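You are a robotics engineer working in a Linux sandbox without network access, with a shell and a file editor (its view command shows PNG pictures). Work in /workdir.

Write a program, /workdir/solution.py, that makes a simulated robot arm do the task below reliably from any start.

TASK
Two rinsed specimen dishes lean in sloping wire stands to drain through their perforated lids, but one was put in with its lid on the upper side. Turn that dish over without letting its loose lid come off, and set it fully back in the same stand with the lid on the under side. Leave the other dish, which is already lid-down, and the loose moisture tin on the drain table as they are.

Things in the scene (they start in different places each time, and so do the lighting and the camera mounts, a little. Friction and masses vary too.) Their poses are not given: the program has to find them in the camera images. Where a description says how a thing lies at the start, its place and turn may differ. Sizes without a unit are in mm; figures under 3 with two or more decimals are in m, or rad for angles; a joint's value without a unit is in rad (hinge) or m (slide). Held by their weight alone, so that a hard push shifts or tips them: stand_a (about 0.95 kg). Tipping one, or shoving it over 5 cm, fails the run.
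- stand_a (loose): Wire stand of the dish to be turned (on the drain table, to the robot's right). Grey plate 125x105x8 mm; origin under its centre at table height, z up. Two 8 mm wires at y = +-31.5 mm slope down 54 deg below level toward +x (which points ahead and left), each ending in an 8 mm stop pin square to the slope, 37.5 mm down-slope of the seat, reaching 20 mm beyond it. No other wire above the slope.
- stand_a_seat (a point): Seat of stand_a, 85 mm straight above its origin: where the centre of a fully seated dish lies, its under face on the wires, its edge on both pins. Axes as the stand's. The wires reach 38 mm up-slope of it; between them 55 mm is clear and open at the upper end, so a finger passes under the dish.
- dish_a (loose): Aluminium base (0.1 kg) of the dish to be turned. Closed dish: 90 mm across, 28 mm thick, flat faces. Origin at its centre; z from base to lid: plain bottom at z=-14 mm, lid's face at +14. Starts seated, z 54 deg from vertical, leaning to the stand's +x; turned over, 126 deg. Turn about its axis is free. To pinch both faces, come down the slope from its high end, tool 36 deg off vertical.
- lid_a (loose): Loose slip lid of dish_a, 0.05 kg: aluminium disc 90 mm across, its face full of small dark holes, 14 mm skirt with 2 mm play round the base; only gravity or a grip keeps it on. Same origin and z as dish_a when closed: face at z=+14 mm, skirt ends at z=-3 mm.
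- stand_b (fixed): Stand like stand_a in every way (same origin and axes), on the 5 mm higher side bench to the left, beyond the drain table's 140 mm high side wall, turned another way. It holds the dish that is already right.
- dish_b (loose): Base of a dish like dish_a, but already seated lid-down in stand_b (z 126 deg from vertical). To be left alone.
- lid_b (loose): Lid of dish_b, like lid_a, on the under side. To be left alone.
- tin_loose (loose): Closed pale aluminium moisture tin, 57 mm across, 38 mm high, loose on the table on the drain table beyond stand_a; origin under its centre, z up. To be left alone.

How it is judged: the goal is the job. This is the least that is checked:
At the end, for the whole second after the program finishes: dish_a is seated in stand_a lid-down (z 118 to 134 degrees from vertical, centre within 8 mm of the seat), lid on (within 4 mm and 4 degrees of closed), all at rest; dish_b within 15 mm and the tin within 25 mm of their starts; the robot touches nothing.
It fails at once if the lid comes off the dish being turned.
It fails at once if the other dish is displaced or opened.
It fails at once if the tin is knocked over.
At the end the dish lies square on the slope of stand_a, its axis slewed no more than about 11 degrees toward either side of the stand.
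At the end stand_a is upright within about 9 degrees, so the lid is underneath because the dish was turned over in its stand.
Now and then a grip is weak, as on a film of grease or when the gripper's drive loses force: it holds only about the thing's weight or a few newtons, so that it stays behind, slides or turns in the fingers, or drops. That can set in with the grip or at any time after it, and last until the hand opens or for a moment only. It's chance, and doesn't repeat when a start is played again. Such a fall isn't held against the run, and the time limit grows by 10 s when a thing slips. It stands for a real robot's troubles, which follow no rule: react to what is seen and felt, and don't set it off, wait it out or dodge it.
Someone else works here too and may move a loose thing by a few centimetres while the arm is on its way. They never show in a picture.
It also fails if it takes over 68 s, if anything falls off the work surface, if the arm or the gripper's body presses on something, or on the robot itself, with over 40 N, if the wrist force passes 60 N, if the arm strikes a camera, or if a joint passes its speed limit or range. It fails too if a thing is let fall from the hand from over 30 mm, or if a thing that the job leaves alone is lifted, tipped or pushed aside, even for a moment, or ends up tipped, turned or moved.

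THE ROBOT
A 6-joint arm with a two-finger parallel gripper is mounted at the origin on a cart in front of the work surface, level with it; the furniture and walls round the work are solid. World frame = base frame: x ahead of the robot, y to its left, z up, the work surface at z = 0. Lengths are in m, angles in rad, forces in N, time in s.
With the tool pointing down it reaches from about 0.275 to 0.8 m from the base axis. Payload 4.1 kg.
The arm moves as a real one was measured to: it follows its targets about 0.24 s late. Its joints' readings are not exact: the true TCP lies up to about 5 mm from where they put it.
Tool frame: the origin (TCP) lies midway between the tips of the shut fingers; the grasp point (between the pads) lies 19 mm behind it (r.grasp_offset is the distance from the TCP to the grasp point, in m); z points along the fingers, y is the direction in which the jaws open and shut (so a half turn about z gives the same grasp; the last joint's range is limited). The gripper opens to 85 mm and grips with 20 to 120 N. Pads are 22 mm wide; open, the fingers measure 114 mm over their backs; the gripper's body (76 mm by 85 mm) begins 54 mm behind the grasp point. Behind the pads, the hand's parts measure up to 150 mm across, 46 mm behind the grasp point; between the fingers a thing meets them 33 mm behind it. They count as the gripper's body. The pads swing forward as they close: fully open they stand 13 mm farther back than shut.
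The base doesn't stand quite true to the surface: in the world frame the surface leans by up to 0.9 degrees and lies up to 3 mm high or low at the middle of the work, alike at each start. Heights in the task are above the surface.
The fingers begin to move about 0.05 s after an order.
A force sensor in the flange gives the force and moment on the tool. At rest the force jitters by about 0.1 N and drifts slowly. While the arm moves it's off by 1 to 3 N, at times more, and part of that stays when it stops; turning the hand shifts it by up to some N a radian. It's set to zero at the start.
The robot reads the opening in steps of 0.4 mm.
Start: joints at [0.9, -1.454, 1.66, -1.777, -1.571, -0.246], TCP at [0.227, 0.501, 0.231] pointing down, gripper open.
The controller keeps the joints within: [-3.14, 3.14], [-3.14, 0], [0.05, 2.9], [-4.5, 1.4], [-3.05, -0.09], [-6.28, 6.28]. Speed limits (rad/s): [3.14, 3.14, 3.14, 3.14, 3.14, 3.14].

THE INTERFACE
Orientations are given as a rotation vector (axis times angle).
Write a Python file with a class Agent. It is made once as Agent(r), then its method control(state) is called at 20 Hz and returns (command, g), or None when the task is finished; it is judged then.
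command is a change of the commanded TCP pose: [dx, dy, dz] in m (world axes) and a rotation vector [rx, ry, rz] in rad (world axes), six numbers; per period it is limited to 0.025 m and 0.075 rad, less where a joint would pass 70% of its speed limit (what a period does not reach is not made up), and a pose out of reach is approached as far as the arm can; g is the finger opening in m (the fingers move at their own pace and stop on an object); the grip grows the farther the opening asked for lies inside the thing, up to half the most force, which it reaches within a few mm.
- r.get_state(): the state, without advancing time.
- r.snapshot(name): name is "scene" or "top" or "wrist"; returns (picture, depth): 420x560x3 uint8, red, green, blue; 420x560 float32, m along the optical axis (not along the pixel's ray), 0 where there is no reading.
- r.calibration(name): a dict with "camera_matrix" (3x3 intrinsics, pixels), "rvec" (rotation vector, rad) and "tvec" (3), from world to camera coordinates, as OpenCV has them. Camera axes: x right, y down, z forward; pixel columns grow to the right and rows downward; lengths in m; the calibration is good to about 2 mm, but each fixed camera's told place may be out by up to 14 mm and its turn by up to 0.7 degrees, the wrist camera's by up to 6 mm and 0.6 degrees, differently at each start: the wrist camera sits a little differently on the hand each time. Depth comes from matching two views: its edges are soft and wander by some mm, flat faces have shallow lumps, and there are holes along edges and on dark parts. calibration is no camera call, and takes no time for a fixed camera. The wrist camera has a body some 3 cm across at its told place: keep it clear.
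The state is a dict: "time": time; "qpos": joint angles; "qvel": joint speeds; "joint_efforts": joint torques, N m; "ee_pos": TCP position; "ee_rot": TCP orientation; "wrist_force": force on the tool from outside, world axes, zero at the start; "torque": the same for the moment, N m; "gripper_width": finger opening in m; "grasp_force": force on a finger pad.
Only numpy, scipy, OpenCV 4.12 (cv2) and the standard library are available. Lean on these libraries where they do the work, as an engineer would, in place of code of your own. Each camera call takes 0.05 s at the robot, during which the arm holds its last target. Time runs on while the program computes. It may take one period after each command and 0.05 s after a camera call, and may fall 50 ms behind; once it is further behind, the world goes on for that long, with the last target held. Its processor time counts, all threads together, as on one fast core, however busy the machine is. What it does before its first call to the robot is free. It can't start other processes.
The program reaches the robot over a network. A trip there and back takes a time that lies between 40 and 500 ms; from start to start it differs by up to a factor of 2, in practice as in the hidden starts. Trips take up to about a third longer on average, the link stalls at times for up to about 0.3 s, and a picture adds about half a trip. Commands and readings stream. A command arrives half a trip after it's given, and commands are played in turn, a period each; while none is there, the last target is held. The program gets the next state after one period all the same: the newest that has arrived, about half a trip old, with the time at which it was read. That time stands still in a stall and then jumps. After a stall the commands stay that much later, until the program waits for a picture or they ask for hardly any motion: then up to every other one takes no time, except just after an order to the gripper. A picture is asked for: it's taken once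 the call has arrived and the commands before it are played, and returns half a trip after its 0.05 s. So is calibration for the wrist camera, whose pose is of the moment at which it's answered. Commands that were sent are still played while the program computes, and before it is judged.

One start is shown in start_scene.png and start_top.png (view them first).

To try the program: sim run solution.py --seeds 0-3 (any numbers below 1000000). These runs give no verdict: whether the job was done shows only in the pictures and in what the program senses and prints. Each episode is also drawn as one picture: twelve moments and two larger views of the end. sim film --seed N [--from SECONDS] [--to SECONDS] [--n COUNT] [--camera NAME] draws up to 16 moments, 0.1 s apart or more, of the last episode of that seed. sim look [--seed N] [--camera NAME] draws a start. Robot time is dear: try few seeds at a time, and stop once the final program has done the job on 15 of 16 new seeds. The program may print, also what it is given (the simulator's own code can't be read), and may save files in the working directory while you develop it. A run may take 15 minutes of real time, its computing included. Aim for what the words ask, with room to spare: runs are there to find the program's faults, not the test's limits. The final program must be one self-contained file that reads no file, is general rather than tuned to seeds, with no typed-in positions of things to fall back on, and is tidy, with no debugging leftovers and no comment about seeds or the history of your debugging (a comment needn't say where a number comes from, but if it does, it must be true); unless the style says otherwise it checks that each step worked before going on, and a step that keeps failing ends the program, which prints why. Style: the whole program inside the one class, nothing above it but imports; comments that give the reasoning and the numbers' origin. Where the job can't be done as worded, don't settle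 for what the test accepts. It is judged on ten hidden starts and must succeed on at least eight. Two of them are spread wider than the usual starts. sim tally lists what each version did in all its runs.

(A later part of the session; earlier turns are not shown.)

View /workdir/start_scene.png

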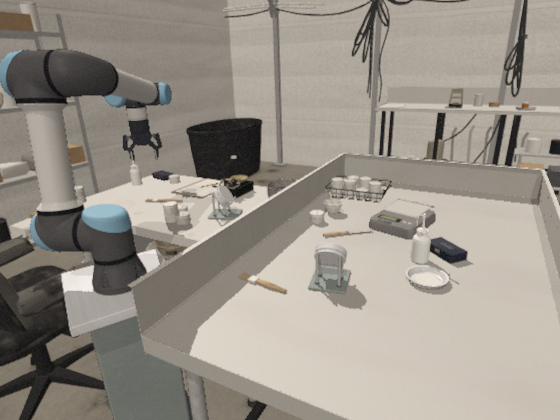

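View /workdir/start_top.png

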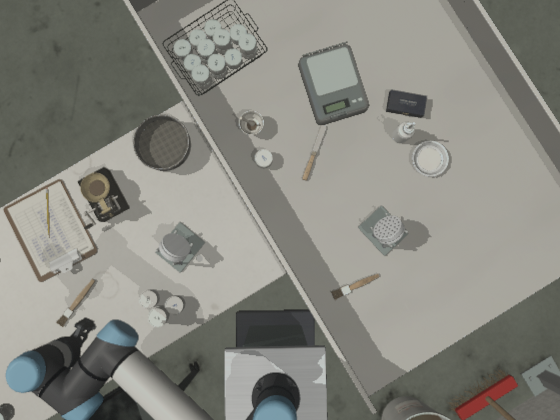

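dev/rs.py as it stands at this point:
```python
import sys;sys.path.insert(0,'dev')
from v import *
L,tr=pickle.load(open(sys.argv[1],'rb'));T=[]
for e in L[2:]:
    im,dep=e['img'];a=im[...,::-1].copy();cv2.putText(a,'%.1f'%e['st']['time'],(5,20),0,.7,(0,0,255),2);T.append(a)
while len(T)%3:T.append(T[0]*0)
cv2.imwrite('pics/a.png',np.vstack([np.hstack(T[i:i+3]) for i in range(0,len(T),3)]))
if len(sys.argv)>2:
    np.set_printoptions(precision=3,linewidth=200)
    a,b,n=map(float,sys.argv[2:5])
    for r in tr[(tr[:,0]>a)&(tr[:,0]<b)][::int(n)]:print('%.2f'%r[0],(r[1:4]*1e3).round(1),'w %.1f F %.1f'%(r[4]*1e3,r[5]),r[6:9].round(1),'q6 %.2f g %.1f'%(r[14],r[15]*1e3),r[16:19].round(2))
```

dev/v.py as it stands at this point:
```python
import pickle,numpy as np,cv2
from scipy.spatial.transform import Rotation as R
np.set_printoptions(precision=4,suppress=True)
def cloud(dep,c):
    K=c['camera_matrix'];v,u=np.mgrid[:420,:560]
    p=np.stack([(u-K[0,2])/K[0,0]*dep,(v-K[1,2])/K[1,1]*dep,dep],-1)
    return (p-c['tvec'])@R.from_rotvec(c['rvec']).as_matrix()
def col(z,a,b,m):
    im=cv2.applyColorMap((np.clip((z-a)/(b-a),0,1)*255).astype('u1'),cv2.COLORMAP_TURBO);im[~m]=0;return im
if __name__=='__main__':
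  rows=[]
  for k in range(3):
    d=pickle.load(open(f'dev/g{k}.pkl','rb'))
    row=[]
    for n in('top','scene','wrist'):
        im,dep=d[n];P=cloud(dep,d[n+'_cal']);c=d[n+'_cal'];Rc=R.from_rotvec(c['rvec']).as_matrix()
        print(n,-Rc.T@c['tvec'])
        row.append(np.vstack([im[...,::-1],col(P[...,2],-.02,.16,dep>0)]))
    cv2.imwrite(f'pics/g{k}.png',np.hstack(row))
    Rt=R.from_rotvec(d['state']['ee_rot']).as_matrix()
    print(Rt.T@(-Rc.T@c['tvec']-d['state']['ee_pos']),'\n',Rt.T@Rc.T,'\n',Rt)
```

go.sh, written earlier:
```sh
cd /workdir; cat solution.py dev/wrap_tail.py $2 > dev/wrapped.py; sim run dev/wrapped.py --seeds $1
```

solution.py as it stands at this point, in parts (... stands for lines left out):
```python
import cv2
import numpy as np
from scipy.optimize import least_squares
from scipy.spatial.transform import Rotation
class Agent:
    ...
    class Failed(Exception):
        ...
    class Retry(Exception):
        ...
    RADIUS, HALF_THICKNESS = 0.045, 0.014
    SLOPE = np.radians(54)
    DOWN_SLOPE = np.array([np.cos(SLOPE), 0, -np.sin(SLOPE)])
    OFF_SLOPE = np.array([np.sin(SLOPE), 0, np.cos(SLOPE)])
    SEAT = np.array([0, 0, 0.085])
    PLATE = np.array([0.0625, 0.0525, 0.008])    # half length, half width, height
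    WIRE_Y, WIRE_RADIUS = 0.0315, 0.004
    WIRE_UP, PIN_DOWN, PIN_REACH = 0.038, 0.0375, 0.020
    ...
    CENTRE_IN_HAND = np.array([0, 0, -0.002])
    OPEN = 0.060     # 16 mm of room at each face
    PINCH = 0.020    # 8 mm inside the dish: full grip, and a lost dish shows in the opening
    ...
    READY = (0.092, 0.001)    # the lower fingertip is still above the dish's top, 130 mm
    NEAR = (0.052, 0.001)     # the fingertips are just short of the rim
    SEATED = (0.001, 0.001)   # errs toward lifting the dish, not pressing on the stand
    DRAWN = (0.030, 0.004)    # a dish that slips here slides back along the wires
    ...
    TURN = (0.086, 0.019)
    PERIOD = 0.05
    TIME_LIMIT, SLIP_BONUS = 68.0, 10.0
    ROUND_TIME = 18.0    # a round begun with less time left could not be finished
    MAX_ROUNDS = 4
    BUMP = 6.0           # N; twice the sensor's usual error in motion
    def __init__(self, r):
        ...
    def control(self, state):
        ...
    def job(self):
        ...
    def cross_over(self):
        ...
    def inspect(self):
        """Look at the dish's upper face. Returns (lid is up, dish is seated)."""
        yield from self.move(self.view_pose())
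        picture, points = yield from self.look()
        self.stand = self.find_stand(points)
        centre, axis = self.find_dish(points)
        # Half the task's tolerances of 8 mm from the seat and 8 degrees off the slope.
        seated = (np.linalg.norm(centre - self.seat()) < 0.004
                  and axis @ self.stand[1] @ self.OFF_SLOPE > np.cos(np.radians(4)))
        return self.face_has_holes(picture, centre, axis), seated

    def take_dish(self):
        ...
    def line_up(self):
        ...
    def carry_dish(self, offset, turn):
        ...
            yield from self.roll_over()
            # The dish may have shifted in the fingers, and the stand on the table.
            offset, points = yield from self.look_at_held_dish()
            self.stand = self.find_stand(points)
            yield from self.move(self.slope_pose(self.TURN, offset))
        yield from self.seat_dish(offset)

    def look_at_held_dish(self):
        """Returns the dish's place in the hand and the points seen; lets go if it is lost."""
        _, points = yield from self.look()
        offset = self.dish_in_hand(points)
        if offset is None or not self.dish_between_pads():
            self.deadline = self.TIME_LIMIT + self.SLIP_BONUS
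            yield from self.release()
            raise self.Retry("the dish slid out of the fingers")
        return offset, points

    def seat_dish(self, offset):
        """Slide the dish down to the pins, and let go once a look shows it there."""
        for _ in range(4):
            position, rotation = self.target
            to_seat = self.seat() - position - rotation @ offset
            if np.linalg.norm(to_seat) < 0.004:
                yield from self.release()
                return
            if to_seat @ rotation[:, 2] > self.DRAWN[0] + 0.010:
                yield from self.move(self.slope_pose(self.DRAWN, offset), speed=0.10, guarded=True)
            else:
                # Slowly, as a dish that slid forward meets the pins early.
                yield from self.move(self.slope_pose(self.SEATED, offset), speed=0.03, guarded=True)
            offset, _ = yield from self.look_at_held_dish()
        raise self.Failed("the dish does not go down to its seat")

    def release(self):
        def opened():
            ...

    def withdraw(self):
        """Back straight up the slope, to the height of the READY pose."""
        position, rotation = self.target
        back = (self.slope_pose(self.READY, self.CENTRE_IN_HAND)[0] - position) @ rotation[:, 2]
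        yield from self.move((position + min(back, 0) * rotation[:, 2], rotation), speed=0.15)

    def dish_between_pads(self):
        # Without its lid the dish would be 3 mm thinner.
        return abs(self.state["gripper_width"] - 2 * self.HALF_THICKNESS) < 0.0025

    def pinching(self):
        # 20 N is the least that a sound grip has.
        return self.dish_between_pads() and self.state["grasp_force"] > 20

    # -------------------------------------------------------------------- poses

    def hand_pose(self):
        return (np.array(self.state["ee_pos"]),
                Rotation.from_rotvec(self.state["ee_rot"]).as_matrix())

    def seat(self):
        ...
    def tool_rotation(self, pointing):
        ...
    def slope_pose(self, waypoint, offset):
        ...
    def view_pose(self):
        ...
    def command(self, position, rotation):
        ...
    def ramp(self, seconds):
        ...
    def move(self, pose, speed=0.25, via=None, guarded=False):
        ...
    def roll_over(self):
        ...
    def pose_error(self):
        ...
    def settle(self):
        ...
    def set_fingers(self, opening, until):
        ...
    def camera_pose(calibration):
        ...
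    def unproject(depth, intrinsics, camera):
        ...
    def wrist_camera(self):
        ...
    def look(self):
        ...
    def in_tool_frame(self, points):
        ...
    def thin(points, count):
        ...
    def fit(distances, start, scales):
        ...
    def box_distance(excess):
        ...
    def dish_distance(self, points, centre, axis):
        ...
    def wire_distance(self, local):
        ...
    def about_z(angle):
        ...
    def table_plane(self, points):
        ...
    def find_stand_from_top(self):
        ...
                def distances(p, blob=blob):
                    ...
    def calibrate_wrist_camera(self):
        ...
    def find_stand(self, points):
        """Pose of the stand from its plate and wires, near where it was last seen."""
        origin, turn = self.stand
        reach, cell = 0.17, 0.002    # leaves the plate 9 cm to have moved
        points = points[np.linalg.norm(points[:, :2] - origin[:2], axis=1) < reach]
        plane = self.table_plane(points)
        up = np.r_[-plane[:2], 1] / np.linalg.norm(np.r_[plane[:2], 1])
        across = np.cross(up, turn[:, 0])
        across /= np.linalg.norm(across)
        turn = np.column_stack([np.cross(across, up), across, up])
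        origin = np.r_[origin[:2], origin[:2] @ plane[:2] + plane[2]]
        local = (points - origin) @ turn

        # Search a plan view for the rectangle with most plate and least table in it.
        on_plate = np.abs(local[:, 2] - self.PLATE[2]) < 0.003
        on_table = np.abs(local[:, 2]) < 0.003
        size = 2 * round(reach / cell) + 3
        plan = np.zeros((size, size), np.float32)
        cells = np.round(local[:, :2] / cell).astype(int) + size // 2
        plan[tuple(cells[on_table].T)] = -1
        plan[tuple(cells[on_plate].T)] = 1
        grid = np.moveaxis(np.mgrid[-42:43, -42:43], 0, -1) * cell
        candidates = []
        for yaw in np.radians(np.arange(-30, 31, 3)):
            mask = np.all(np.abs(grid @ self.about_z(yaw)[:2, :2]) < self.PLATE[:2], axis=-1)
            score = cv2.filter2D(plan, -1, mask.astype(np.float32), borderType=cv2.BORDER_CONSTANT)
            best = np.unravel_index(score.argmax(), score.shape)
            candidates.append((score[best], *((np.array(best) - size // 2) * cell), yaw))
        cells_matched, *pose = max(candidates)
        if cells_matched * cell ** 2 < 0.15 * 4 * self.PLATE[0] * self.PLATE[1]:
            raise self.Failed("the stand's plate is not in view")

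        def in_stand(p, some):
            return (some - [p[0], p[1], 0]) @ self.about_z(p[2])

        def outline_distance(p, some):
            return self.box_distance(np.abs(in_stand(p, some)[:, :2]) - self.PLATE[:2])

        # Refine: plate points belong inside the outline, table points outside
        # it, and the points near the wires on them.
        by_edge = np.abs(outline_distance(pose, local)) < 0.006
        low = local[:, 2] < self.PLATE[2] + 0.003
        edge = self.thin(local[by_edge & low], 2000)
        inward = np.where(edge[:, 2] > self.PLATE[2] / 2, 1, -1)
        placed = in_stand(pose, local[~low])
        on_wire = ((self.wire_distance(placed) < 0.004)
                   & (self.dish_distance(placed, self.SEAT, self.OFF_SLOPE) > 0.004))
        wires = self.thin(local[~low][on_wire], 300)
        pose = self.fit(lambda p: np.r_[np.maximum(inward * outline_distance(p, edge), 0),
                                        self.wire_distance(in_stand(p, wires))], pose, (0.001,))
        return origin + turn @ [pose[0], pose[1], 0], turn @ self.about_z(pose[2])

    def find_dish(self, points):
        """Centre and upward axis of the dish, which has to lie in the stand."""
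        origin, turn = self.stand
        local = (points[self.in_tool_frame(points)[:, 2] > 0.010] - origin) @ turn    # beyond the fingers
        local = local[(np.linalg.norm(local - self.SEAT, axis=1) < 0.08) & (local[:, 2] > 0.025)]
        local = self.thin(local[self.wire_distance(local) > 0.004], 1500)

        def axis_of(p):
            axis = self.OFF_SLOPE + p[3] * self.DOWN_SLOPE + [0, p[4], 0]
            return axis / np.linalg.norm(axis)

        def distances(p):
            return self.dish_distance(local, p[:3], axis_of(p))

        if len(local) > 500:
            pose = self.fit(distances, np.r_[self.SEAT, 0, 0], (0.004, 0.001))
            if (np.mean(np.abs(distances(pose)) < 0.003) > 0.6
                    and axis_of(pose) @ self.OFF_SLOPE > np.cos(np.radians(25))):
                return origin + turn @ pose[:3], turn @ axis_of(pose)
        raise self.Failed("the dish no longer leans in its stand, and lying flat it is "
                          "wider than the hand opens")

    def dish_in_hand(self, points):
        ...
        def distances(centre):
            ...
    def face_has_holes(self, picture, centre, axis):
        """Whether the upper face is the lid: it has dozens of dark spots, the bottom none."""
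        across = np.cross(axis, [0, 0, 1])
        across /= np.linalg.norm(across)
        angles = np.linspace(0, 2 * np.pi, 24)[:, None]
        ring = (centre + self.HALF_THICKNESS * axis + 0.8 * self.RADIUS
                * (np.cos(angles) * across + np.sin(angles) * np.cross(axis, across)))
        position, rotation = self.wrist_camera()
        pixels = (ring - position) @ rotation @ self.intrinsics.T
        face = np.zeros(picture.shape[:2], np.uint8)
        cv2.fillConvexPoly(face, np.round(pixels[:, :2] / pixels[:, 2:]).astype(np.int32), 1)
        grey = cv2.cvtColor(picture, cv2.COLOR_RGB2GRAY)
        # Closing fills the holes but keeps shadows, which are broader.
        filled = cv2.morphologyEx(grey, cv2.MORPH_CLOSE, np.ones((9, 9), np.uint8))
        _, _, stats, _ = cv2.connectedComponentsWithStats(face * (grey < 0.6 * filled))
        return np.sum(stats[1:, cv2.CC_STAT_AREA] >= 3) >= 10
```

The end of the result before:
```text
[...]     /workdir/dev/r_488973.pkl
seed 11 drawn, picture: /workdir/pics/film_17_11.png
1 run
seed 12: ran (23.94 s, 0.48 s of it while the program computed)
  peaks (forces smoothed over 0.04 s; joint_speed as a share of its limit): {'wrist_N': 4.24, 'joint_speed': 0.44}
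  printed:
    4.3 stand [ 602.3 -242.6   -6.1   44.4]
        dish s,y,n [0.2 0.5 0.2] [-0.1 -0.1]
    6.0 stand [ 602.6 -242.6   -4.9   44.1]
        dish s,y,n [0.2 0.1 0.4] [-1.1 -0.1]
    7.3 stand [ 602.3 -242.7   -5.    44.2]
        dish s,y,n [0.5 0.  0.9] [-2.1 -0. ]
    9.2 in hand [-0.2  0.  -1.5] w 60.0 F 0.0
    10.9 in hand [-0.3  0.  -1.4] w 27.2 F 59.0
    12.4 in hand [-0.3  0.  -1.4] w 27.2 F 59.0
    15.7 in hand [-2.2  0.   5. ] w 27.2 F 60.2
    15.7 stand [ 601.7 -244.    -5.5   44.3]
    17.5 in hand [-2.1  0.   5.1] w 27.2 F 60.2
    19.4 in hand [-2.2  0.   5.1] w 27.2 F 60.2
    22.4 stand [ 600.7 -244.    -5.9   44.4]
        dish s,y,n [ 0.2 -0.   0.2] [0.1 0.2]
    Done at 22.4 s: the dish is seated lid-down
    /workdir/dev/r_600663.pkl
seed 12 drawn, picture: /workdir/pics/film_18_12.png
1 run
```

```bash
cd /workdir; python dev/rs.py dev/r_488973.pkl 13.8 15.4 1; sim film --seed 11 --from 14 --to 15.6 --n 12 --camera wrist
```

View /workdir/pics/film_17_11.png

```text
13.85 [ 459.3 -335.1  161.8] w 27.2 F 59.0 [-4.9  1.2 -4.3] q6 -1.07 g 20.0 [-0.64  0.99  0.01]
13.90 [ 459.3 -335.1  161.8] w 27.2 F 59.0 [-4.1  0.9 -4.7] q6 -1.14 g 20.0 [-0.64  0.99  0.  ]
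13.95 [ 459.3 -335.1  161.8] w 27.2 F 59.0 [-4.5  0.4 -5. ] q6 -1.21 g 20.0 [-0.62  0.98  0.03]
14.00 [ 459.3 -335.1  161.8] w 27.2 F 59.0 [-4.5  0.6 -3.9] q6 -1.28 g 20.0 [-0.64  0.99  0.04]
14.05 [ 459.3 -335.1  161.8] w 27.2 F 59.0 [-6.3  0.5 -3.3] q6 -1.35 g 20.0 [-0.63  0.98  0.03]
14.10 [ 459.3 -335.1  161.8] w 27.2 F 59.0 [-6.4  0.4 -4.1] q6 -1.42 g 20.0 [-0.63  0.99  0.03]
14.15 [ 459.3 -335.1  161.8] w 27.2 F 59.0 [-5.6 -0.6 -5.3] q6 -1.48 g 20.0 [-0.63  0.99  0.04]
14.20 [ 459.4 -335.1  161.9] w 28.2 F 0.0 [-4.9 -1.2 -3. ] q6 -1.55 g 20.0 [-0.51  0.76  0.04]
14.25 [ 459.4 -335.1  161.9] w 28.2 F 0.0 [-4.3 -0.4 -2.7] q6 -1.62 g 20.0 [-0.54  0.77  0.02]
14.30 [ 459.4 -335.2  162. ] w 28.2 F 0.0 [-4.4 -0.4 -3.1] q6 -1.69 g 20.0 [-0.51  0.76  0.03]
14.35 [ 459.4 -335.2  162. ] w 23.7 F 0.0 [-4.9 -0.3 -4. ] q6 -1.76 g 20.0 [-0.49  0.75  0.01]
14.40 [ 459.4 -335.2  162. ] w 20.1 F 0.0 [-4.2 -1.3 -2.2] q6 -1.83 g 20.0 [-0.5   0.75  0.03]
14.45 [ 459.4 -335.2  162. ] w 20.1 F 0.0 [-4.1 -0.7 -2.4] q6 -1.90 g 20.0 [-0.49  0.76  0.02]
14.50 [ 459.4 -335.2  162. ] w 20.1 F 0.0 [-3.2 -2.2 -2.5] q6 -1.97 g 20.0 [-0.5   0.77  0.03]
14.55 [ 459.4 -335.2  162. ] w 20.1 F 0.0 [-3.8 -3.1 -2.6] q6 -2.04 g 20.0 [-0.5   0.76  0.04]
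14.60 [ 459.4 -335.2  162. ] w 20.1 F 0.0 [-2.7 -1.2 -2.5] q6 -2.11 g 20.0 [-0.48  0.76  0.02]
14.65 [ 459.4 -335.2  162. ] w 20.1 F 0.0 [-3.4 -1.1 -1.9] q6 -2.18 g 20.0 [-0.48  0.76  0.04]
14.70 [ 459.4 -335.1  162. ] w 20.1 F 0.0 [-3.7 -0.1 -1.1] q6 -2.25 g 20.0 [-0.49  0.76  0.05]
14.75 [ 459.4 -335.1  162. ] w 20.1 F 0.0 [-3.  -0.7 -2.9] q6 -2.32 g 20.0 [-0.5   0.76  0.04]
14.80 [ 459.4 -335.1  162. ] w 20.1 F 0.0 [-3.  -1.3 -1.9] q6 -2.39 g 20.0 [-0.49  0.76  0.04]
14.85 [ 459.4 -335.2  162. ] w 20.1 F 0.0 [-2.9  0.2 -1.8] q6 -2.46 g 20.0 [-0.49  0.79  0.05]
14.90 [ 459.4 -335.2  162. ] w 20.1 F 0.0 [-2.5 -0.3 -1.6] q6 -2.53 g 20.0 [-0.5   0.78  0.04]
14.95 [ 459.4 -335.2  162. ] w 20.1 F 0.0 [-0.9 -2.  -1.1] q6 -2.60 g 20.0 [-0.48  0.78  0.04]
15.00 [ 459.4 -335.2  162. ] w 20.1 F 0.0 [-2.2 -2.4 -1.8] q6 -2.67 g 20.0 [-0.5   0.76  0.03]
15.05 [ 459.4 -335.1  162. ] w 20.1 F 0.0 [-1.9 -2.  -1.1] q6 -2.74 g 20.0 [-0.48  0.78  0.03]
15.10 [ 459.4 -335.2  162. ] w 20.1 F 0.0 [-1.2 -1.4 -0.8] q6 -2.81 g 20.0 [-0.51  0.77  0.04]
15.15 [ 459.4 -335.2  162. ] w 20.1 F 0.0 [-1.8 -1.6 -0.4] q6 -2.88 g 20.0 [-0.5   0.79  0.02]
15.20 [ 459.4 -335.2  162. ] w 20.1 F 0.0 [-2.6 -1.4 -2. ] q6 -2.95 g 20.0 [-0.51  0.79  0.03]
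15.25 [ 459.4 -335.2  162. ] w 20.1 F 0.0 [-1.4 -1.  -2. ] q6 -3.01 g 20.0 [-0.5   0.77  0.02]
15.30 [ 459.4 -335.1  162. ] w 20.1 F 0.0 [-1.1 -1.7 -0.9] q6 -3.07 g 20.0 [-0.5   0.78  0.04]
15.35 [ 459.4 -335.2  162. ] w 20.1 F 0.0 [-1.4 -0.9 -1.5] q6 -3.12 g 20.0 [-0.5   0.77  0.05]
picture: /workdir/pics/part_0_11.png
```

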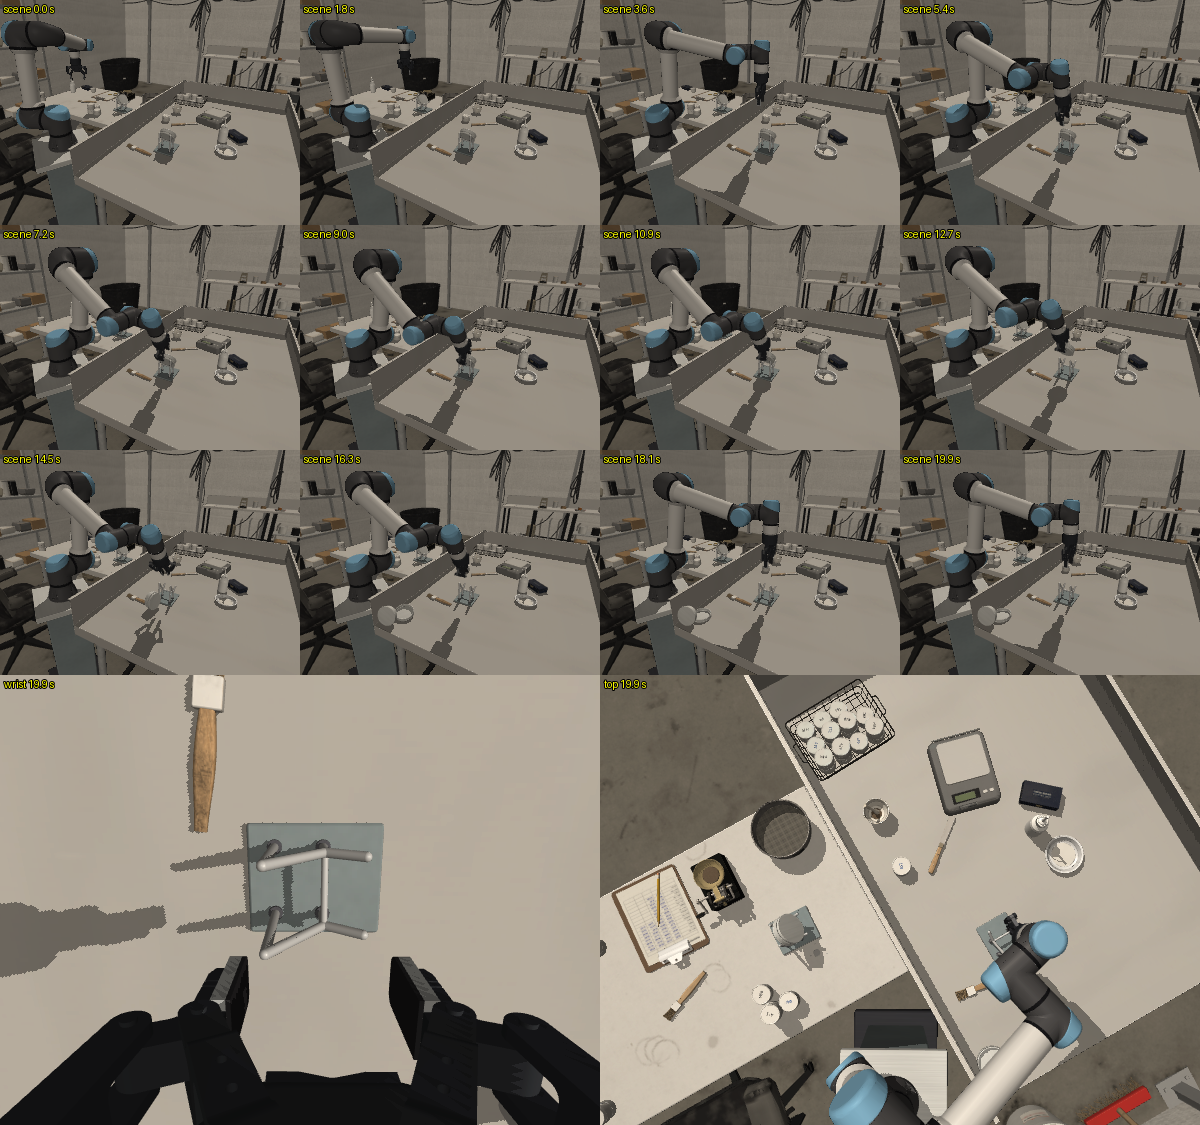

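```bash
cd /workdir; python - <<'E'
s=open('solution.py').read()
def rep(a,b):
    global s
    assert s.count(a)==1,a
    s=s.replace(a,b)
def between(a,b,new):
    global s
    i=s.index(a);j=s.index(b,i);s=s[:i]+new+s[j:]
between("    def look_at_held_dish","    def seat_dish",'''    def look_at_held_dish(self):
        """Returns the dish's place in the hand and the points seen."""
        for _ in range(3):
            _, points = yield from self.look()
            # Only fingers that have shut on nothing prove a loss: never open on a doubt.
            if self.state["gripper_width"] < self.PINCH + 0.002:
                self.deadline = self.TIME_LIMIT + self.SLIP_BONUS
                yield from self.release()
                raise self.Retry("the dish slid out of the fingers")
            offset = self.dish_in_hand(points)
            if offset is not None:
                return offset, points
        raise self.Failed("the fingers hold something, but the camera finds no dish there")

''')
between("    def dish_between_pads","    # -------------------------------------------------------------------- poses",'''    def pinching(self):
        # Without its lid the dish would be 3 mm thinner; a sound grip has at least 20 N.
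        return (abs(self.state["gripper_width"] - 2 * self.HALF_THICKNESS) < 0.0025
                and self.state["grasp_force"] > 20)

''')
between("        # Half the task's tolerances","        return self.face_has_holes",'''        # Half the task's tolerances: 8 mm from the seat, 8 degrees off the slope,
        # and 4 mm for a lid ajar, which would raise the upper face.
        normal = self.stand[1] @ self.OFF_SLOPE
        seated = (np.linalg.norm(centre - self.seat()) < 0.004
                  and axis @ normal > np.cos(np.radians(4))
                  and abs((centre - self.seat()) @ normal) < 0.002)
''')
rep("[:, 2] > 0.010] - origin) @ turn    # beyond the fingers","[:, 2] > 0] - origin) @ turn    # beyond the fingers")
rep('''        raise self.Failed("the dish no longer leans in its stand, and lying flat it is "
                          "wider than the hand opens")''','''        # Lying flat it is wider (90 mm) than the hand opens, so it can't be fetched back.
        raise self.Failed("the dish no longer leans in its stand")''')
open('solution.py','w').write(s)
E
cat > dev/marg.py <<'E'
import sys,glob;sys.path[:0]=['dev','.']
from v import *
src=open('solution.py').read().replace("        return np.sum(stats[1:","        print('holes',np.sum(stats[1:,4]>=3),'grey',int(np.median(grey[face>0])),end=' ')\n        return np.sum(stats[1:").replace("        if cells_matched *","        print('plate %.2f'%(cells_matched*4e-6/.013125),end=' ')\n        if cells_matched *").replace("            if (np.mean(np.abs(distances(pose)) < 0.003)","            print('in %.2f'%np.mean(np.abs(distances(pose)) < 0.003),end=' ')\n            if (np.mean(np.abs(distances(pose)) < 0.003)")
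exec(src)
for f in sorted(glob.glob('dev/r_*.pkl')):
    L,tr=pickle.load(open(f,'rb'))
    class F: get_state=lambda s:L[0]['st']
    a=Agent(F())
    for e in L[2:]:
        a.state=e['st'];a.stand=e['stand'];a.camera_in_hand=e['cam'];a.intrinsics=e['K'];im,dep=e['img'];P=a.unproject(dep,a.intrinsics,a.wrist_camera())[dep>0]
        p,Rt=a.hand_pose();w=e['st']['gripper_width'];d=np.linalg.norm(p-a.seat())
        try:
          if Rt[2,2]<-.98: a.stand=a.find_stand(P);a.face_has_holes(im,*a.find_dish(P));print('|',end=' ')
          elif d>.045:
            a.stand=a.find_stand(P)
            if w>.05: c,ax=a.find_dish(P);print('n %.1f'%((c-a.seat())@a.stand[1]@a.OFF_SLOPE*1e3),end=' ')
            print('|',end=' ')
        except Agent.Failed as x: print(x,end='')
    print()
E
python dev/marg.py
cat > dev/f_post.py <<'E'
W=Agent
class Agent(W):
    # dish slides right out of the fingers just after the roll
    n=0
    def roll_over(s):
        yield from W.roll_over(s)
        s.n+=1
        if s.n==1:
            for i in range(14): yield np.zeros(6),(.031 if i>4 else .02)
E
cat > dev/f_seat.py <<'E'
W=Agent
class Agent(W):
    # momentary slip at the start of the last leg, then full grip again
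    n=0
    def move(s,pose,speed=.25,**k):
        if speed==.03 and s.n==0:
            s.n=1
            for i in range(2): yield np.zeros(6),.030
        return (yield from W.move(s,pose,speed=speed,**k))
E
bash dev/go.sh 13 dev/f_post.py; bash dev/go.sh 14 dev/f_seat.py
```

```text
plate 0.31 in 0.96 holes 30 grey 67 | plate 0.60 in 0.84 n -0.2 | plate 0.64 | plate 0.34 in 0.93 holes 0 grey 69 | 
plate 0.34 in 0.96 holes 29 grey 155 | plate 0.60 in 0.83 n -0.6 | plate 0.57 in 0.83 n -0.2 | plate 0.62 | plate 0.76 | plate 0.77 in 0.48 the dish no longer leans in its stand
plate 0.32 in 0.95 holes 31 grey 105 | plate 0.60 in 0.85 n -0.0 | plate 0.69 | plate 0.34 in 0.94 holes 0 grey 107 | 
plate 0.32 in 0.96 holes 29 grey 129 | plate 0.60 in 0.84 n -0.5 | plate 0.68 | plate 0.34 in 0.95 holes 1 grey 127 | 
plate 0.32 in 0.95 holes 29 grey 98 | plate 0.58 in 0.84 n 0.2 | plate 0.68 | plate 0.34 in 0.92 holes 0 grey 101 | 
plate 0.31 in 0.95 holes 32 grey 133 | plate 0.60 in 0.84 n -0.1 | plate 0.70 | plate 0.34 in 0.93 holes 1 grey 133 | 
plate 0.33 in 0.96 holes 28 grey 102 | plate 0.61 in 0.85 n -0.0 | plate 0.64 | plate 0.34 in 0.95 holes 0 grey 99 | 
plate 0.36 in 0.96 holes 28 grey 72 | plate 0.60 in 0.84 n 0.1 | plate 0.68 | plate 0.34 in 0.93 holes 0 grey 75 | 
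plate 0.31 in 0.96 holes 25 grey 109 | plate 0.59 in 0.86 n 0.2 | plate 0.69 | plate 0.35 in 0.91 holes 0 grey 112 | 
plate 0.30 in 0.96 holes 27 grey 102 | plate 0.60 in 0.85 n 0.4 | plate 0.57 in 0.83 n 0.2 | plate 0.62 | plate 0.72 | plate 0.34 in 0.94 holes 0 grey 103 | 
plate 0.27 in 0.95 holes 27 grey 112 | plate 0.61 in 0.85 n 0.2 | plate 0.63 | plate 0.33 in 0.94 holes 0 grey 113 | 
plate 0.34 in 0.96 holes 32 grey 84 | plate 0.60 in 0.84 n 0.4 | plate 0.66 | plate 0.34 in 0.94 holes 0 grey 83 | 
plate 0.32 in 0.96 holes 31 grey 113 | plate 0.56 in 0.82 n -1.5 | plate 0.61 in 0.85 n -0.3 | plate 0.58 in 0.83 n -0.2 | plate 0.61 in 0.84 n -0.3 | plate 0.59 in 0.83 n -0.5 | plate 0.63 | plate 0.67 | plate 0.35 in 0.93 holes 0 grey 90 | 
seed 13: ran (27.71 s, 0.41 s of it while the program computed)
  peaks (forces smoothed over 0.04 s; joint_speed as a share of its limit): {'wrist_N': 8.97, 'joint_speed': 0.44}
  printed:
    4.5 stand [ 461.4 -260.6   -2.9   21.9]
        dish s,y,n [ 0.7  0.1 -0.1] [0.  0.1]
    6.1 stand [ 462.2 -260.9   -2.5   21.5]
        dish s,y,n [ 0.8  0.  -0.2] [-1.2 -0.2]
    7.5 stand [ 462.1 -260.4   -2.6   21.7]
        dish s,y,n [0.7 0.1 0. ] [-1.7 -0.3]
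    9.4 in hand [-0.7  0.  -1.1] w 60.0 F 0.0
    11.1 in hand [-0.8  0.  -1. ] w 27.2 F 59.0
    12.6 in hand [-0.7  0.  -1. ] w 27.2 F 59.0
    16.0 in hand [-0.6  0.   4.5] w 31.1 F 1.0
    16.0 stand [ 463.4 -258.4   -2.    21.9]
    17.8 in hand [-0.6  0.   6.3] w 27.2 F 59.5
    21.6 in hand [-0.7  0.   6.2] w 27.2 F 60.4
    26.3 stand [ 464.3 -257.3   -2.8   21.8]
        dish s,y,n [-0.4  0.4 -0.2] [ 0.2 -0.1]
    Done at 26.3 s: the dish is seated lid-down
    /workdir/dev/r_464251.pkl
seed 13 drawn, picture: /workdir/pics/film_19_13.png
1 run
seed 14: ran (24.87 s, 0.48 s of it while the program computed)
  peaks (forces smoothed over 0.04 s; joint_speed as a share of its limit): {'wrist_N': 22.14, 'joint_speed': 0.44}
  printed:
    4.8 stand [ 546.3 -333.5   -5.3   68.1]
        dish s,y,n [0.  0.2 0.1] [-0.1 -0.3]
    6.5 stand [ 546.7 -333.6   -4.4   67.6]
        dish s,y,n [0.3 0.  0.2] [-1.4 -0.5]
    7.9 stand [ 546.7 -333.7   -4.5   67.5]
        dish s,y,n [0.1 0.4 0. ] [-0.8  0.5]
    9.9 in hand [-0.7  0.  -1.1] w 60.0 F 0.0
    11.8 in hand [-0.7  0.  -0.9] w 27.2 F 58.9
    13.3 in hand [-0.8  0.  -1. ] w 27.2 F 59.0
    16.6 in hand [-0.7  0.  -1. ] w 27.2 F 59.1
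    16.6 stand [ 545.7 -335.    -5.    67.7]
    18.4 in hand [-0.7  0.  -1. ] w 27.2 F 59.1
    20.1 BUMP
    20.3 in hand [-0.7  0.   1. ] w 27.2 F 61.2
    23.4 stand [ 545.  -334.3   -5.2   67.4]
        dish s,y,n [-0.  -0.3 -0. ] [0.1 0.1]
    Done at 23.4 s: the dish is seated lid-down
    /workdir/dev/r_544973.pkl
seed 14 drawn, picture: /workdir/pics/film_20_14.png
1 run
```

```bash
cd /workdir; python dev/rs.py dev/r_464251.pkl 17.6 26.5 3; echo; python dev/rs.py dev/r_544973.pkl 18.3 21.5 2
```

```text
17.61 [ 447.9 -264.5  113.9] w 27.2 F 59.5 [-1.6 -4.2 -4.8] q6 -3.07 g 20.0 [-0.39  1.19 -0.09]
17.90 [ 448.1 -264.4  113.2] w 27.2 F 59.5 [-1.7 -4.3 -5. ] q6 -3.07 g 20.0 [-0.38  1.19 -0.11]
18.05 [ 448.2 -264.3  113.1] w 27.2 F 59.5 [-1.8 -4.6 -4.6] q6 -3.07 g 20.0 [-0.38  1.18 -0.09]
18.20 [ 448.6 -264.2  112.3] w 27.2 F 59.5 [-2.  -4.7 -4.9] q6 -3.07 g 20.0 [-0.37  1.17 -0.09]
18.35 [ 449.5 -263.8  110.5] w 27.2 F 59.5 [-1.6 -3.2 -5.3] q6 -3.07 g 20.0 [-0.36  1.2  -0.07]
18.50 [ 450.9 -263.2  107.8] w 27.2 F 59.5 [-1.2 -4.8 -5.7] q6 -3.06 g 20.0 [-0.39  1.18 -0.08]
18.65 [ 452.6 -262.5  104.5] w 27.2 F 59.5 [-1.  -4.5 -5.1] q6 -3.06 g 20.0 [-0.35  1.2  -0.06]
18.80 [ 454.5 -261.7  100.8] w 27.2 F 59.5 [-1.5 -4.6 -4.5] q6 -3.05 g 20.0 [-0.39  1.19 -0.09]
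18.95 [ 456.4 -261.    97.2] w 27.2 F 59.5 [-1.2 -4.5 -5.4] q6 -3.05 g 20.0 [-0.37  1.2  -0.08]
19.10 [ 458.1 -260.3   94. ] w 27.2 F 59.5 [-1.1 -4.7 -5.2] q6 -3.04 g 20.0 [-0.38  1.2  -0.08]
19.25 [ 459.3 -259.7   91.5] w 27.2 F 59.5 [-1.9 -4.2 -5.1] q6 -3.04 g 20.0 [-0.37  1.19 -0.08]
19.40 [ 460.1 -259.6   90.2] w 27.2 F 60.1 [-4.8 -4.5 -0.4] q6 -3.03 g 20.0 [-0.22  1.12  0.02]
19.55 [ 460.6 -259.6   90. ] w 27.2 F 60.3 [-5.1 -3.9  2.5] q6 -3.03 g 20.0 [0.05 0.72 0.12]
19.70 [ 460.7 -259.6   90. ] w 27.2 F 60.4 [-5.3 -3.9  3.1] q6 -3.03 g 20.0 [0.13 0.62 0.13]
19.85 [ 460.7 -259.6   89.9] w 27.2 F 60.4 [-5.  -4.3  3.4] q6 -3.03 g 20.0 [0.07 0.65 0.1 ]
20.00 [ 460.7 -259.6   89.9] w 27.2 F 60.4 [-5.2 -4.6  3.3] q6 -3.03 g 20.0 [0.09 0.62 0.12]
20.15 [ 460.7 -259.6   89.9] w 27.2 F 60.4 [-5.4 -4.2  3.3] q6 -3.03 g 20.0 [0.12 0.62 0.12]
20.30 [ 460.7 -259.6   89.9] w 27.2 F 60.4 [-5.2 -3.9  3.3] q6 -3.03 g 20.0 [0.12 0.65 0.13]
20.45 [ 460.7 -259.6   89.9] w 27.2 F 60.4 [-5.2 -4.2  3.3] q6 -3.03 g 20.0 [0.09 0.62 0.11]
20.60 [ 460.7 -259.6   89.9] w 27.2 F 60.4 [-5.3 -4.3  3.4] q6 -3.03 g 20.0 [0.1  0.63 0.13]
20.75 [ 460.7 -259.6   89.9] w 27.2 F 60.4 [-5.  -4.3  3.3] q6 -3.03 g 20.0 [0.1  0.62 0.12]
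20.90 [ 460.7 -259.6   89.9] w 27.2 F 60.4 [-5.2 -4.   3.4] q6 -3.03 g 20.0 [0.1  0.64 0.14]
21.05 [ 460.7 -259.6   89.9] w 27.2 F 60.4 [-5.3 -4.2  3.3] q6 -3.03 g 20.0 [0.08 0.64 0.12]
21.20 [ 460.7 -259.6   89.9] w 27.2 F 60.4 [-5.2 -4.2  3.3] q6 -3.03 g 20.0 [0.08 0.62 0.11]
21.35 [ 460.7 -259.6   89.9] w 27.2 F 60.4 [-5.1 -4.2  3.4] q6 -3.03 g 20.0 [0.09 0.63 0.1 ]
21.64 [ 460.6 -259.5   89.7] w 27.2 F 60.4 [-5.1 -5.6  4.2] q6 -3.03 g 20.8 [-0.17  0.47 -0.12]
21.79 [ 460.6 -259.5   89.6] w 27.2 F 60.4 [-4.8 -5.8  4.1] q6 -3.03 g 30.4 [-0.21  0.47 -0.18]
21.94 [ 460.4 -259.1   89.1] w 34.2 F 0.0 [-1.3 -3.9 -3.1] q6 -3.03 g 45.0 [-0.28  0.9  -0.07]
22.09 [ 460.4 -259.    89.1] w 49.1 F 0.0 [-1.4 -4.  -2.8] q6 -3.03 g 57.0 [-0.28  0.92 -0.06]
22.24 [ 460.4 -259.    89.1] w 59.0 F 0.0 [-1.2 -4.2 -2.9] q6 -3.03 g 60.0 [-0.28  0.9  -0.07]
22.39 [ 460.4 -259.    89.1] w 60.0 F 0.0 [-1.3 -3.9 -3. ] q6 -3.03 g 60.0 [-0.3   0.89 -0.06]
22.54 [ 459.1 -259.5   90.9] w 60.0 F 0.0 [-1.  -3.8 -4.2] q6 -3.04 g 60.0 [-0.27  0.9  -0.09]
22.69 [ 454.1 -261.6   98.4] w 60.0 F 0.0 [-0.2 -3.1 -5.5] q6 -3.05 g 60.0 [-0.24  0.93 -0.06]
22.84 [ 445.4 -265.5  111.6] w 60.0 F 0.0 [-0.8 -3.5 -3.8] q6 -3.08 g 60.0 [-0.25  0.92 -0.07]
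22.99 [ 435.  -270.   127.5] w 60.0 F 0.0 [-0.5 -3.3 -4.5] q6 -3.11 g 60.0 [-0.25  0.89 -0.08]
23.07 [ 429.9 -272.1  135.2] w 60.0 F 0.0 [-1.1 -2.8 -5. ] q6 -3.13 g 60.0 [-0.24  0.92 -0.08]
23.29 [ 419.3 -276.3  151.3] w 60.0 F 0.0 [-1.8 -4.6 -3.7] q6 -3.16 g 60.0 [-0.25  0.92 -0.06]
23.44 [ 417.2 -276.9  154.9] w 60.0 F 0.0 [-1.6 -5.2 -3.8] q6 -3.17 g 60.0 [-0.3   0.98 -0.06]
23.59 [ 419.7 -275.6  158.1] w 60.0 F 0.0 [-2.9 -4.5 -4.1] q6 -3.13 g 60.0 [-0.3   0.95 -0.08]
23.74 [ 427.6 -272.1  163.7] w 60.0 F 0.0 [-1.2 -4.8 -3. ] q6 -3.04 g 60.0 [-0.25  0.75 -0.07]
23.89 [ 438.7 -267.6  171.7] w 60.0 F 0.0 [-2.5 -4.4 -1.6] q6 -2.93 g 60.0 [-0.17  0.48 -0.05]
24.04 [ 450.3 -263.3  180.7] w 60.0 F 0.0 [ 1.  -3.1 -1.1] q6 -2.82 g 60.0 [-0.07  0.18 -0.02]
24.19 [ 458.8 -260.1  187.7] w 60.0 F 0.0 [ 1.1 -3.1  0.2] q6 -2.76 g 60.0 [-0.01 -0.03  0.  ]
24.34 [ 462.4 -258.8  191. ] w 60.0 F 0.0 [ 2.5 -2.7 -0.2] q6 -2.73 g 60.0 [-0.01 -0.03 -0.  ]
24.49 [ 463.4 -258.4  192.1] w 60.0 F 0.0 [ 1.1 -3.8  0.4] q6 -2.72 g 60.0 [-0.01 -0.04 -0.  ]
24.64 [ 463.7 -258.3  192.4] w 60.0 F 0.0 [ 1.5 -3.3 -0.3] q6 -2.72 g 60.0 [ 0.   -0.01  0.01]
24.79 [ 463.8 -258.3  192.5] w 60.0 F 0.0 [ 1.3 -3.  -0.4] q6 -2.71 g 60.0 [-0.   -0.02 -0.01]
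24.94 [ 463.8 -258.3  192.5] w 60.0 F 0.0 [ 1.2 -2.9 -0.4] q6 -2.71 g 60.0 [ 0.   -0.02 -0.01]
25.09 [ 463.9 -258.3  192.5] w 60.0 F 0.0 [ 1.2 -3.1 -0.4] q6 -2.71 g 60.0 [ 0.01 -0.    0.02]
25.24 [ 463.9 -258.3  192.5] w 60.0 F 0.0 [ 1.2 -3.2 -0.5] q6 -2.71 g 60.0 [ 0.01 -0.02 -0.  ]
25.39 [ 463.9 -258.3  192.5] w 60.0 F 0.0 [ 1.2 -3.1 -0.5] q6 -2.71 g 60.0 [ 0. -0.  0.]
25.54 [ 463.9 -258.3  192.5] w 60.0 F 0.0 [ 1.4 -2.9 -0.4] q6 -2.71 g 60.0 [ 0.03 -0.02 -0.01]
25.69 [ 463.9 -258.3  192.5] w 60.0 F 0.0 [ 1.4 -3.2 -0.4] q6 -2.71 g 60.0 [ 0.01 -0.03  0.02]
25.84 [ 463.9 -258.3  192.5] w 60.0 F 0.0 [ 1.1 -3.1 -0.6] q6 -2.71 g 60.0 [-0.   -0.02 -0.01]
25.99 [ 463.9 -258.3  192.5] w 60.0 F 0.0 [ 1.2 -3.1 -0.3] q6 -2.71 g 60.0 [-0.   -0.01  0.01]
26.14 [ 463.9 -258.3  192.6] w 60.0 F 0.0 [ 1.  -3.3 -0.5] q6 -2.71 g 60.0 [-0.01 -0.01  0.02]

18.49 [ 540.7 -347.2  105.9] w 27.2 F 59.1 [ 1.6  1.  -1.2] q6 -3.85 g 20.0 [-1.04  0.4   0.05]
18.59 [ 540.7 -347.2  105.9] w 27.9 F 20.0 [ 1.5  1.  -1.3] q6 -3.85 g 20.0 [-1.05  0.43  0.04]
18.69 [ 540.7 -347.2  105.9] w 29.7 F 3.2 [ 1.  -0.1 -1.8] q6 -3.85 g 20.0 [-1.23  0.5   0.07]
18.79 [ 540.7 -347.1  105.8] w 27.2 F 59.6 [ 1.8  0.9 -0.9] q6 -3.85 g 20.0 [-1.07  0.42  0.04]
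18.89 [ 540.8 -347.   105.5] w 27.2 F 59.6 [ 1.8  0.6 -1.2] q6 -3.84 g 20.0 [-1.06  0.42  0.06]
18.99 [ 540.9 -346.7  104.9] w 27.2 F 59.6 [ 1.3  0.8 -0.7] q6 -3.84 g 20.0 [-1.05  0.4   0.05]
19.09 [ 541.2 -346.1  103.8] w 27.2 F 59.6 [ 1.4  1.  -1.3] q6 -3.84 g 20.0 [-1.06  0.41  0.06]
19.19 [ 541.5 -345.3  102.3] w 27.2 F 59.6 [ 1.2  0.5 -1.2] q6 -3.84 g 20.0 [-1.05  0.43  0.05]
19.29 [ 541.9 -344.3  100.5] w 27.2 F 59.6 [ 1.7  1.1 -0.7] q6 -3.84 g 20.0 [-1.04  0.42  0.05]
19.39 [ 542.3 -343.2   98.3] w 27.2 F 59.6 [ 1.4  1.4 -1. ] q6 -3.84 g 20.0 [-1.06  0.4   0.04]
19.49 [ 542.8 -341.9   96. ] w 27.2 F 59.6 [ 1.5  1.4 -1.1] q6 -3.84 g 20.0 [-1.05  0.44  0.04]
19.59 [ 543.3 -340.6   93.6] w 27.2 F 59.6 [ 1.   1.6 -1.2] q6 -3.84 g 20.0 [-1.03  0.44  0.06]
19.69 [ 543.8 -339.3   91.1] w 27.2 F 59.6 [ 1.2  1.3 -1.3] q6 -3.83 g 20.0 [-1.05  0.42  0.04]
19.79 [ 544.3 -338.1   88.8] w 27.2 F 59.6 [ 0.7  1.1 -1. ] q6 -3.83 g 20.0 [-1.05  0.43  0.04]
19.89 [ 544.7 -336.9   86.6] w 27.2 F 59.6 [ 1.9  1.6 -0.6] q6 -3.83 g 20.0 [-1.05  0.42  0.04]
19.99 [ 545.1 -335.8   84.6] w 27.2 F 59.6 [ 1.2  1.1 -0.9] q6 -3.83 g 20.0 [-1.06  0.41  0.03]
20.09 [ 545.5 -335.4   83.6] w 27.2 F 61.4 [-4.8 -1.5 13.4] q6 -3.83 g 20.0 [0.59 0.71 0.73]
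20.39 [ 545.7 -335.3   83.7] w 27.2 F 60.4 [0.2 0.9 6.9] q6 -3.83 g 23.0 [ 0.11 -0.03  0.11]
20.49 [ 545.6 -335.3   83.8] w 27.2 F 60.1 [1.7 1.4 3.4] q6 -3.83 g 30.4 [-0.24 -0.15 -0.12]
20.59 [ 545.6 -335.3   83.9] w 27.9 F 21.5 [2.6 2.4 1.4] q6 -3.83 g 40.0 [-0.44 -0.03 -0.1 ]
20.69 [ 545.3 -335.4   83.7] w 35.3 F 0.0 [1.3 1.3 0.2] q6 -3.83 g 49.6 [-0.88  0.36  0.04]
20.79 [ 545.3 -335.4   83.8] w 45.2 F 0.0 [0.8 1.5 0.1] q6 -3.83 g 57.0 [-0.89  0.34  0.04]
20.89 [ 545.3 -335.4   83.8] w 54.0 F 0.0 [1.2 1.6 0.2] q6 -3.83 g 60.0 [-0.88  0.35  0.04]
20.99 [ 545.3 -335.5   83.8] w 59.7 F 0.0 [1.1 1.6 0.3] q6 -3.83 g 60.0 [-0.87  0.34  0.06]
21.09 [ 545.3 -335.5   83.8] w 60.0 F 0.0 [1.1 1.7 0.1] q6 -3.83 g 60.0 [-0.87  0.35  0.05]
21.19 [ 545.2 -335.6   84.1] w 60.0 F 0.0 [ 1.1  1.9 -0.3] q6 -3.83 g 60.0 [-0.89  0.33  0.03]
21.29 [ 544.7 -336.9   86. ] w 60.0 F 0.0 [ 1.1  2.3 -0.5] q6 -3.83 g 60.0 [-0.89  0.34  0.05]
21.39 [ 543.5 -339.9   90.5] w 60.0 F 0.0 [ 1.4  1.6 -1. ] q6 -3.84 g 60.0 [-0.86  0.34  0.04]
21.49 [ 541.6 -344.8   97.7] w 60.0 F 0.0 [ 1.8  1.4 -0.6] q6 -3.84 g 60.0 [-0.86  0.35  0.05]
```

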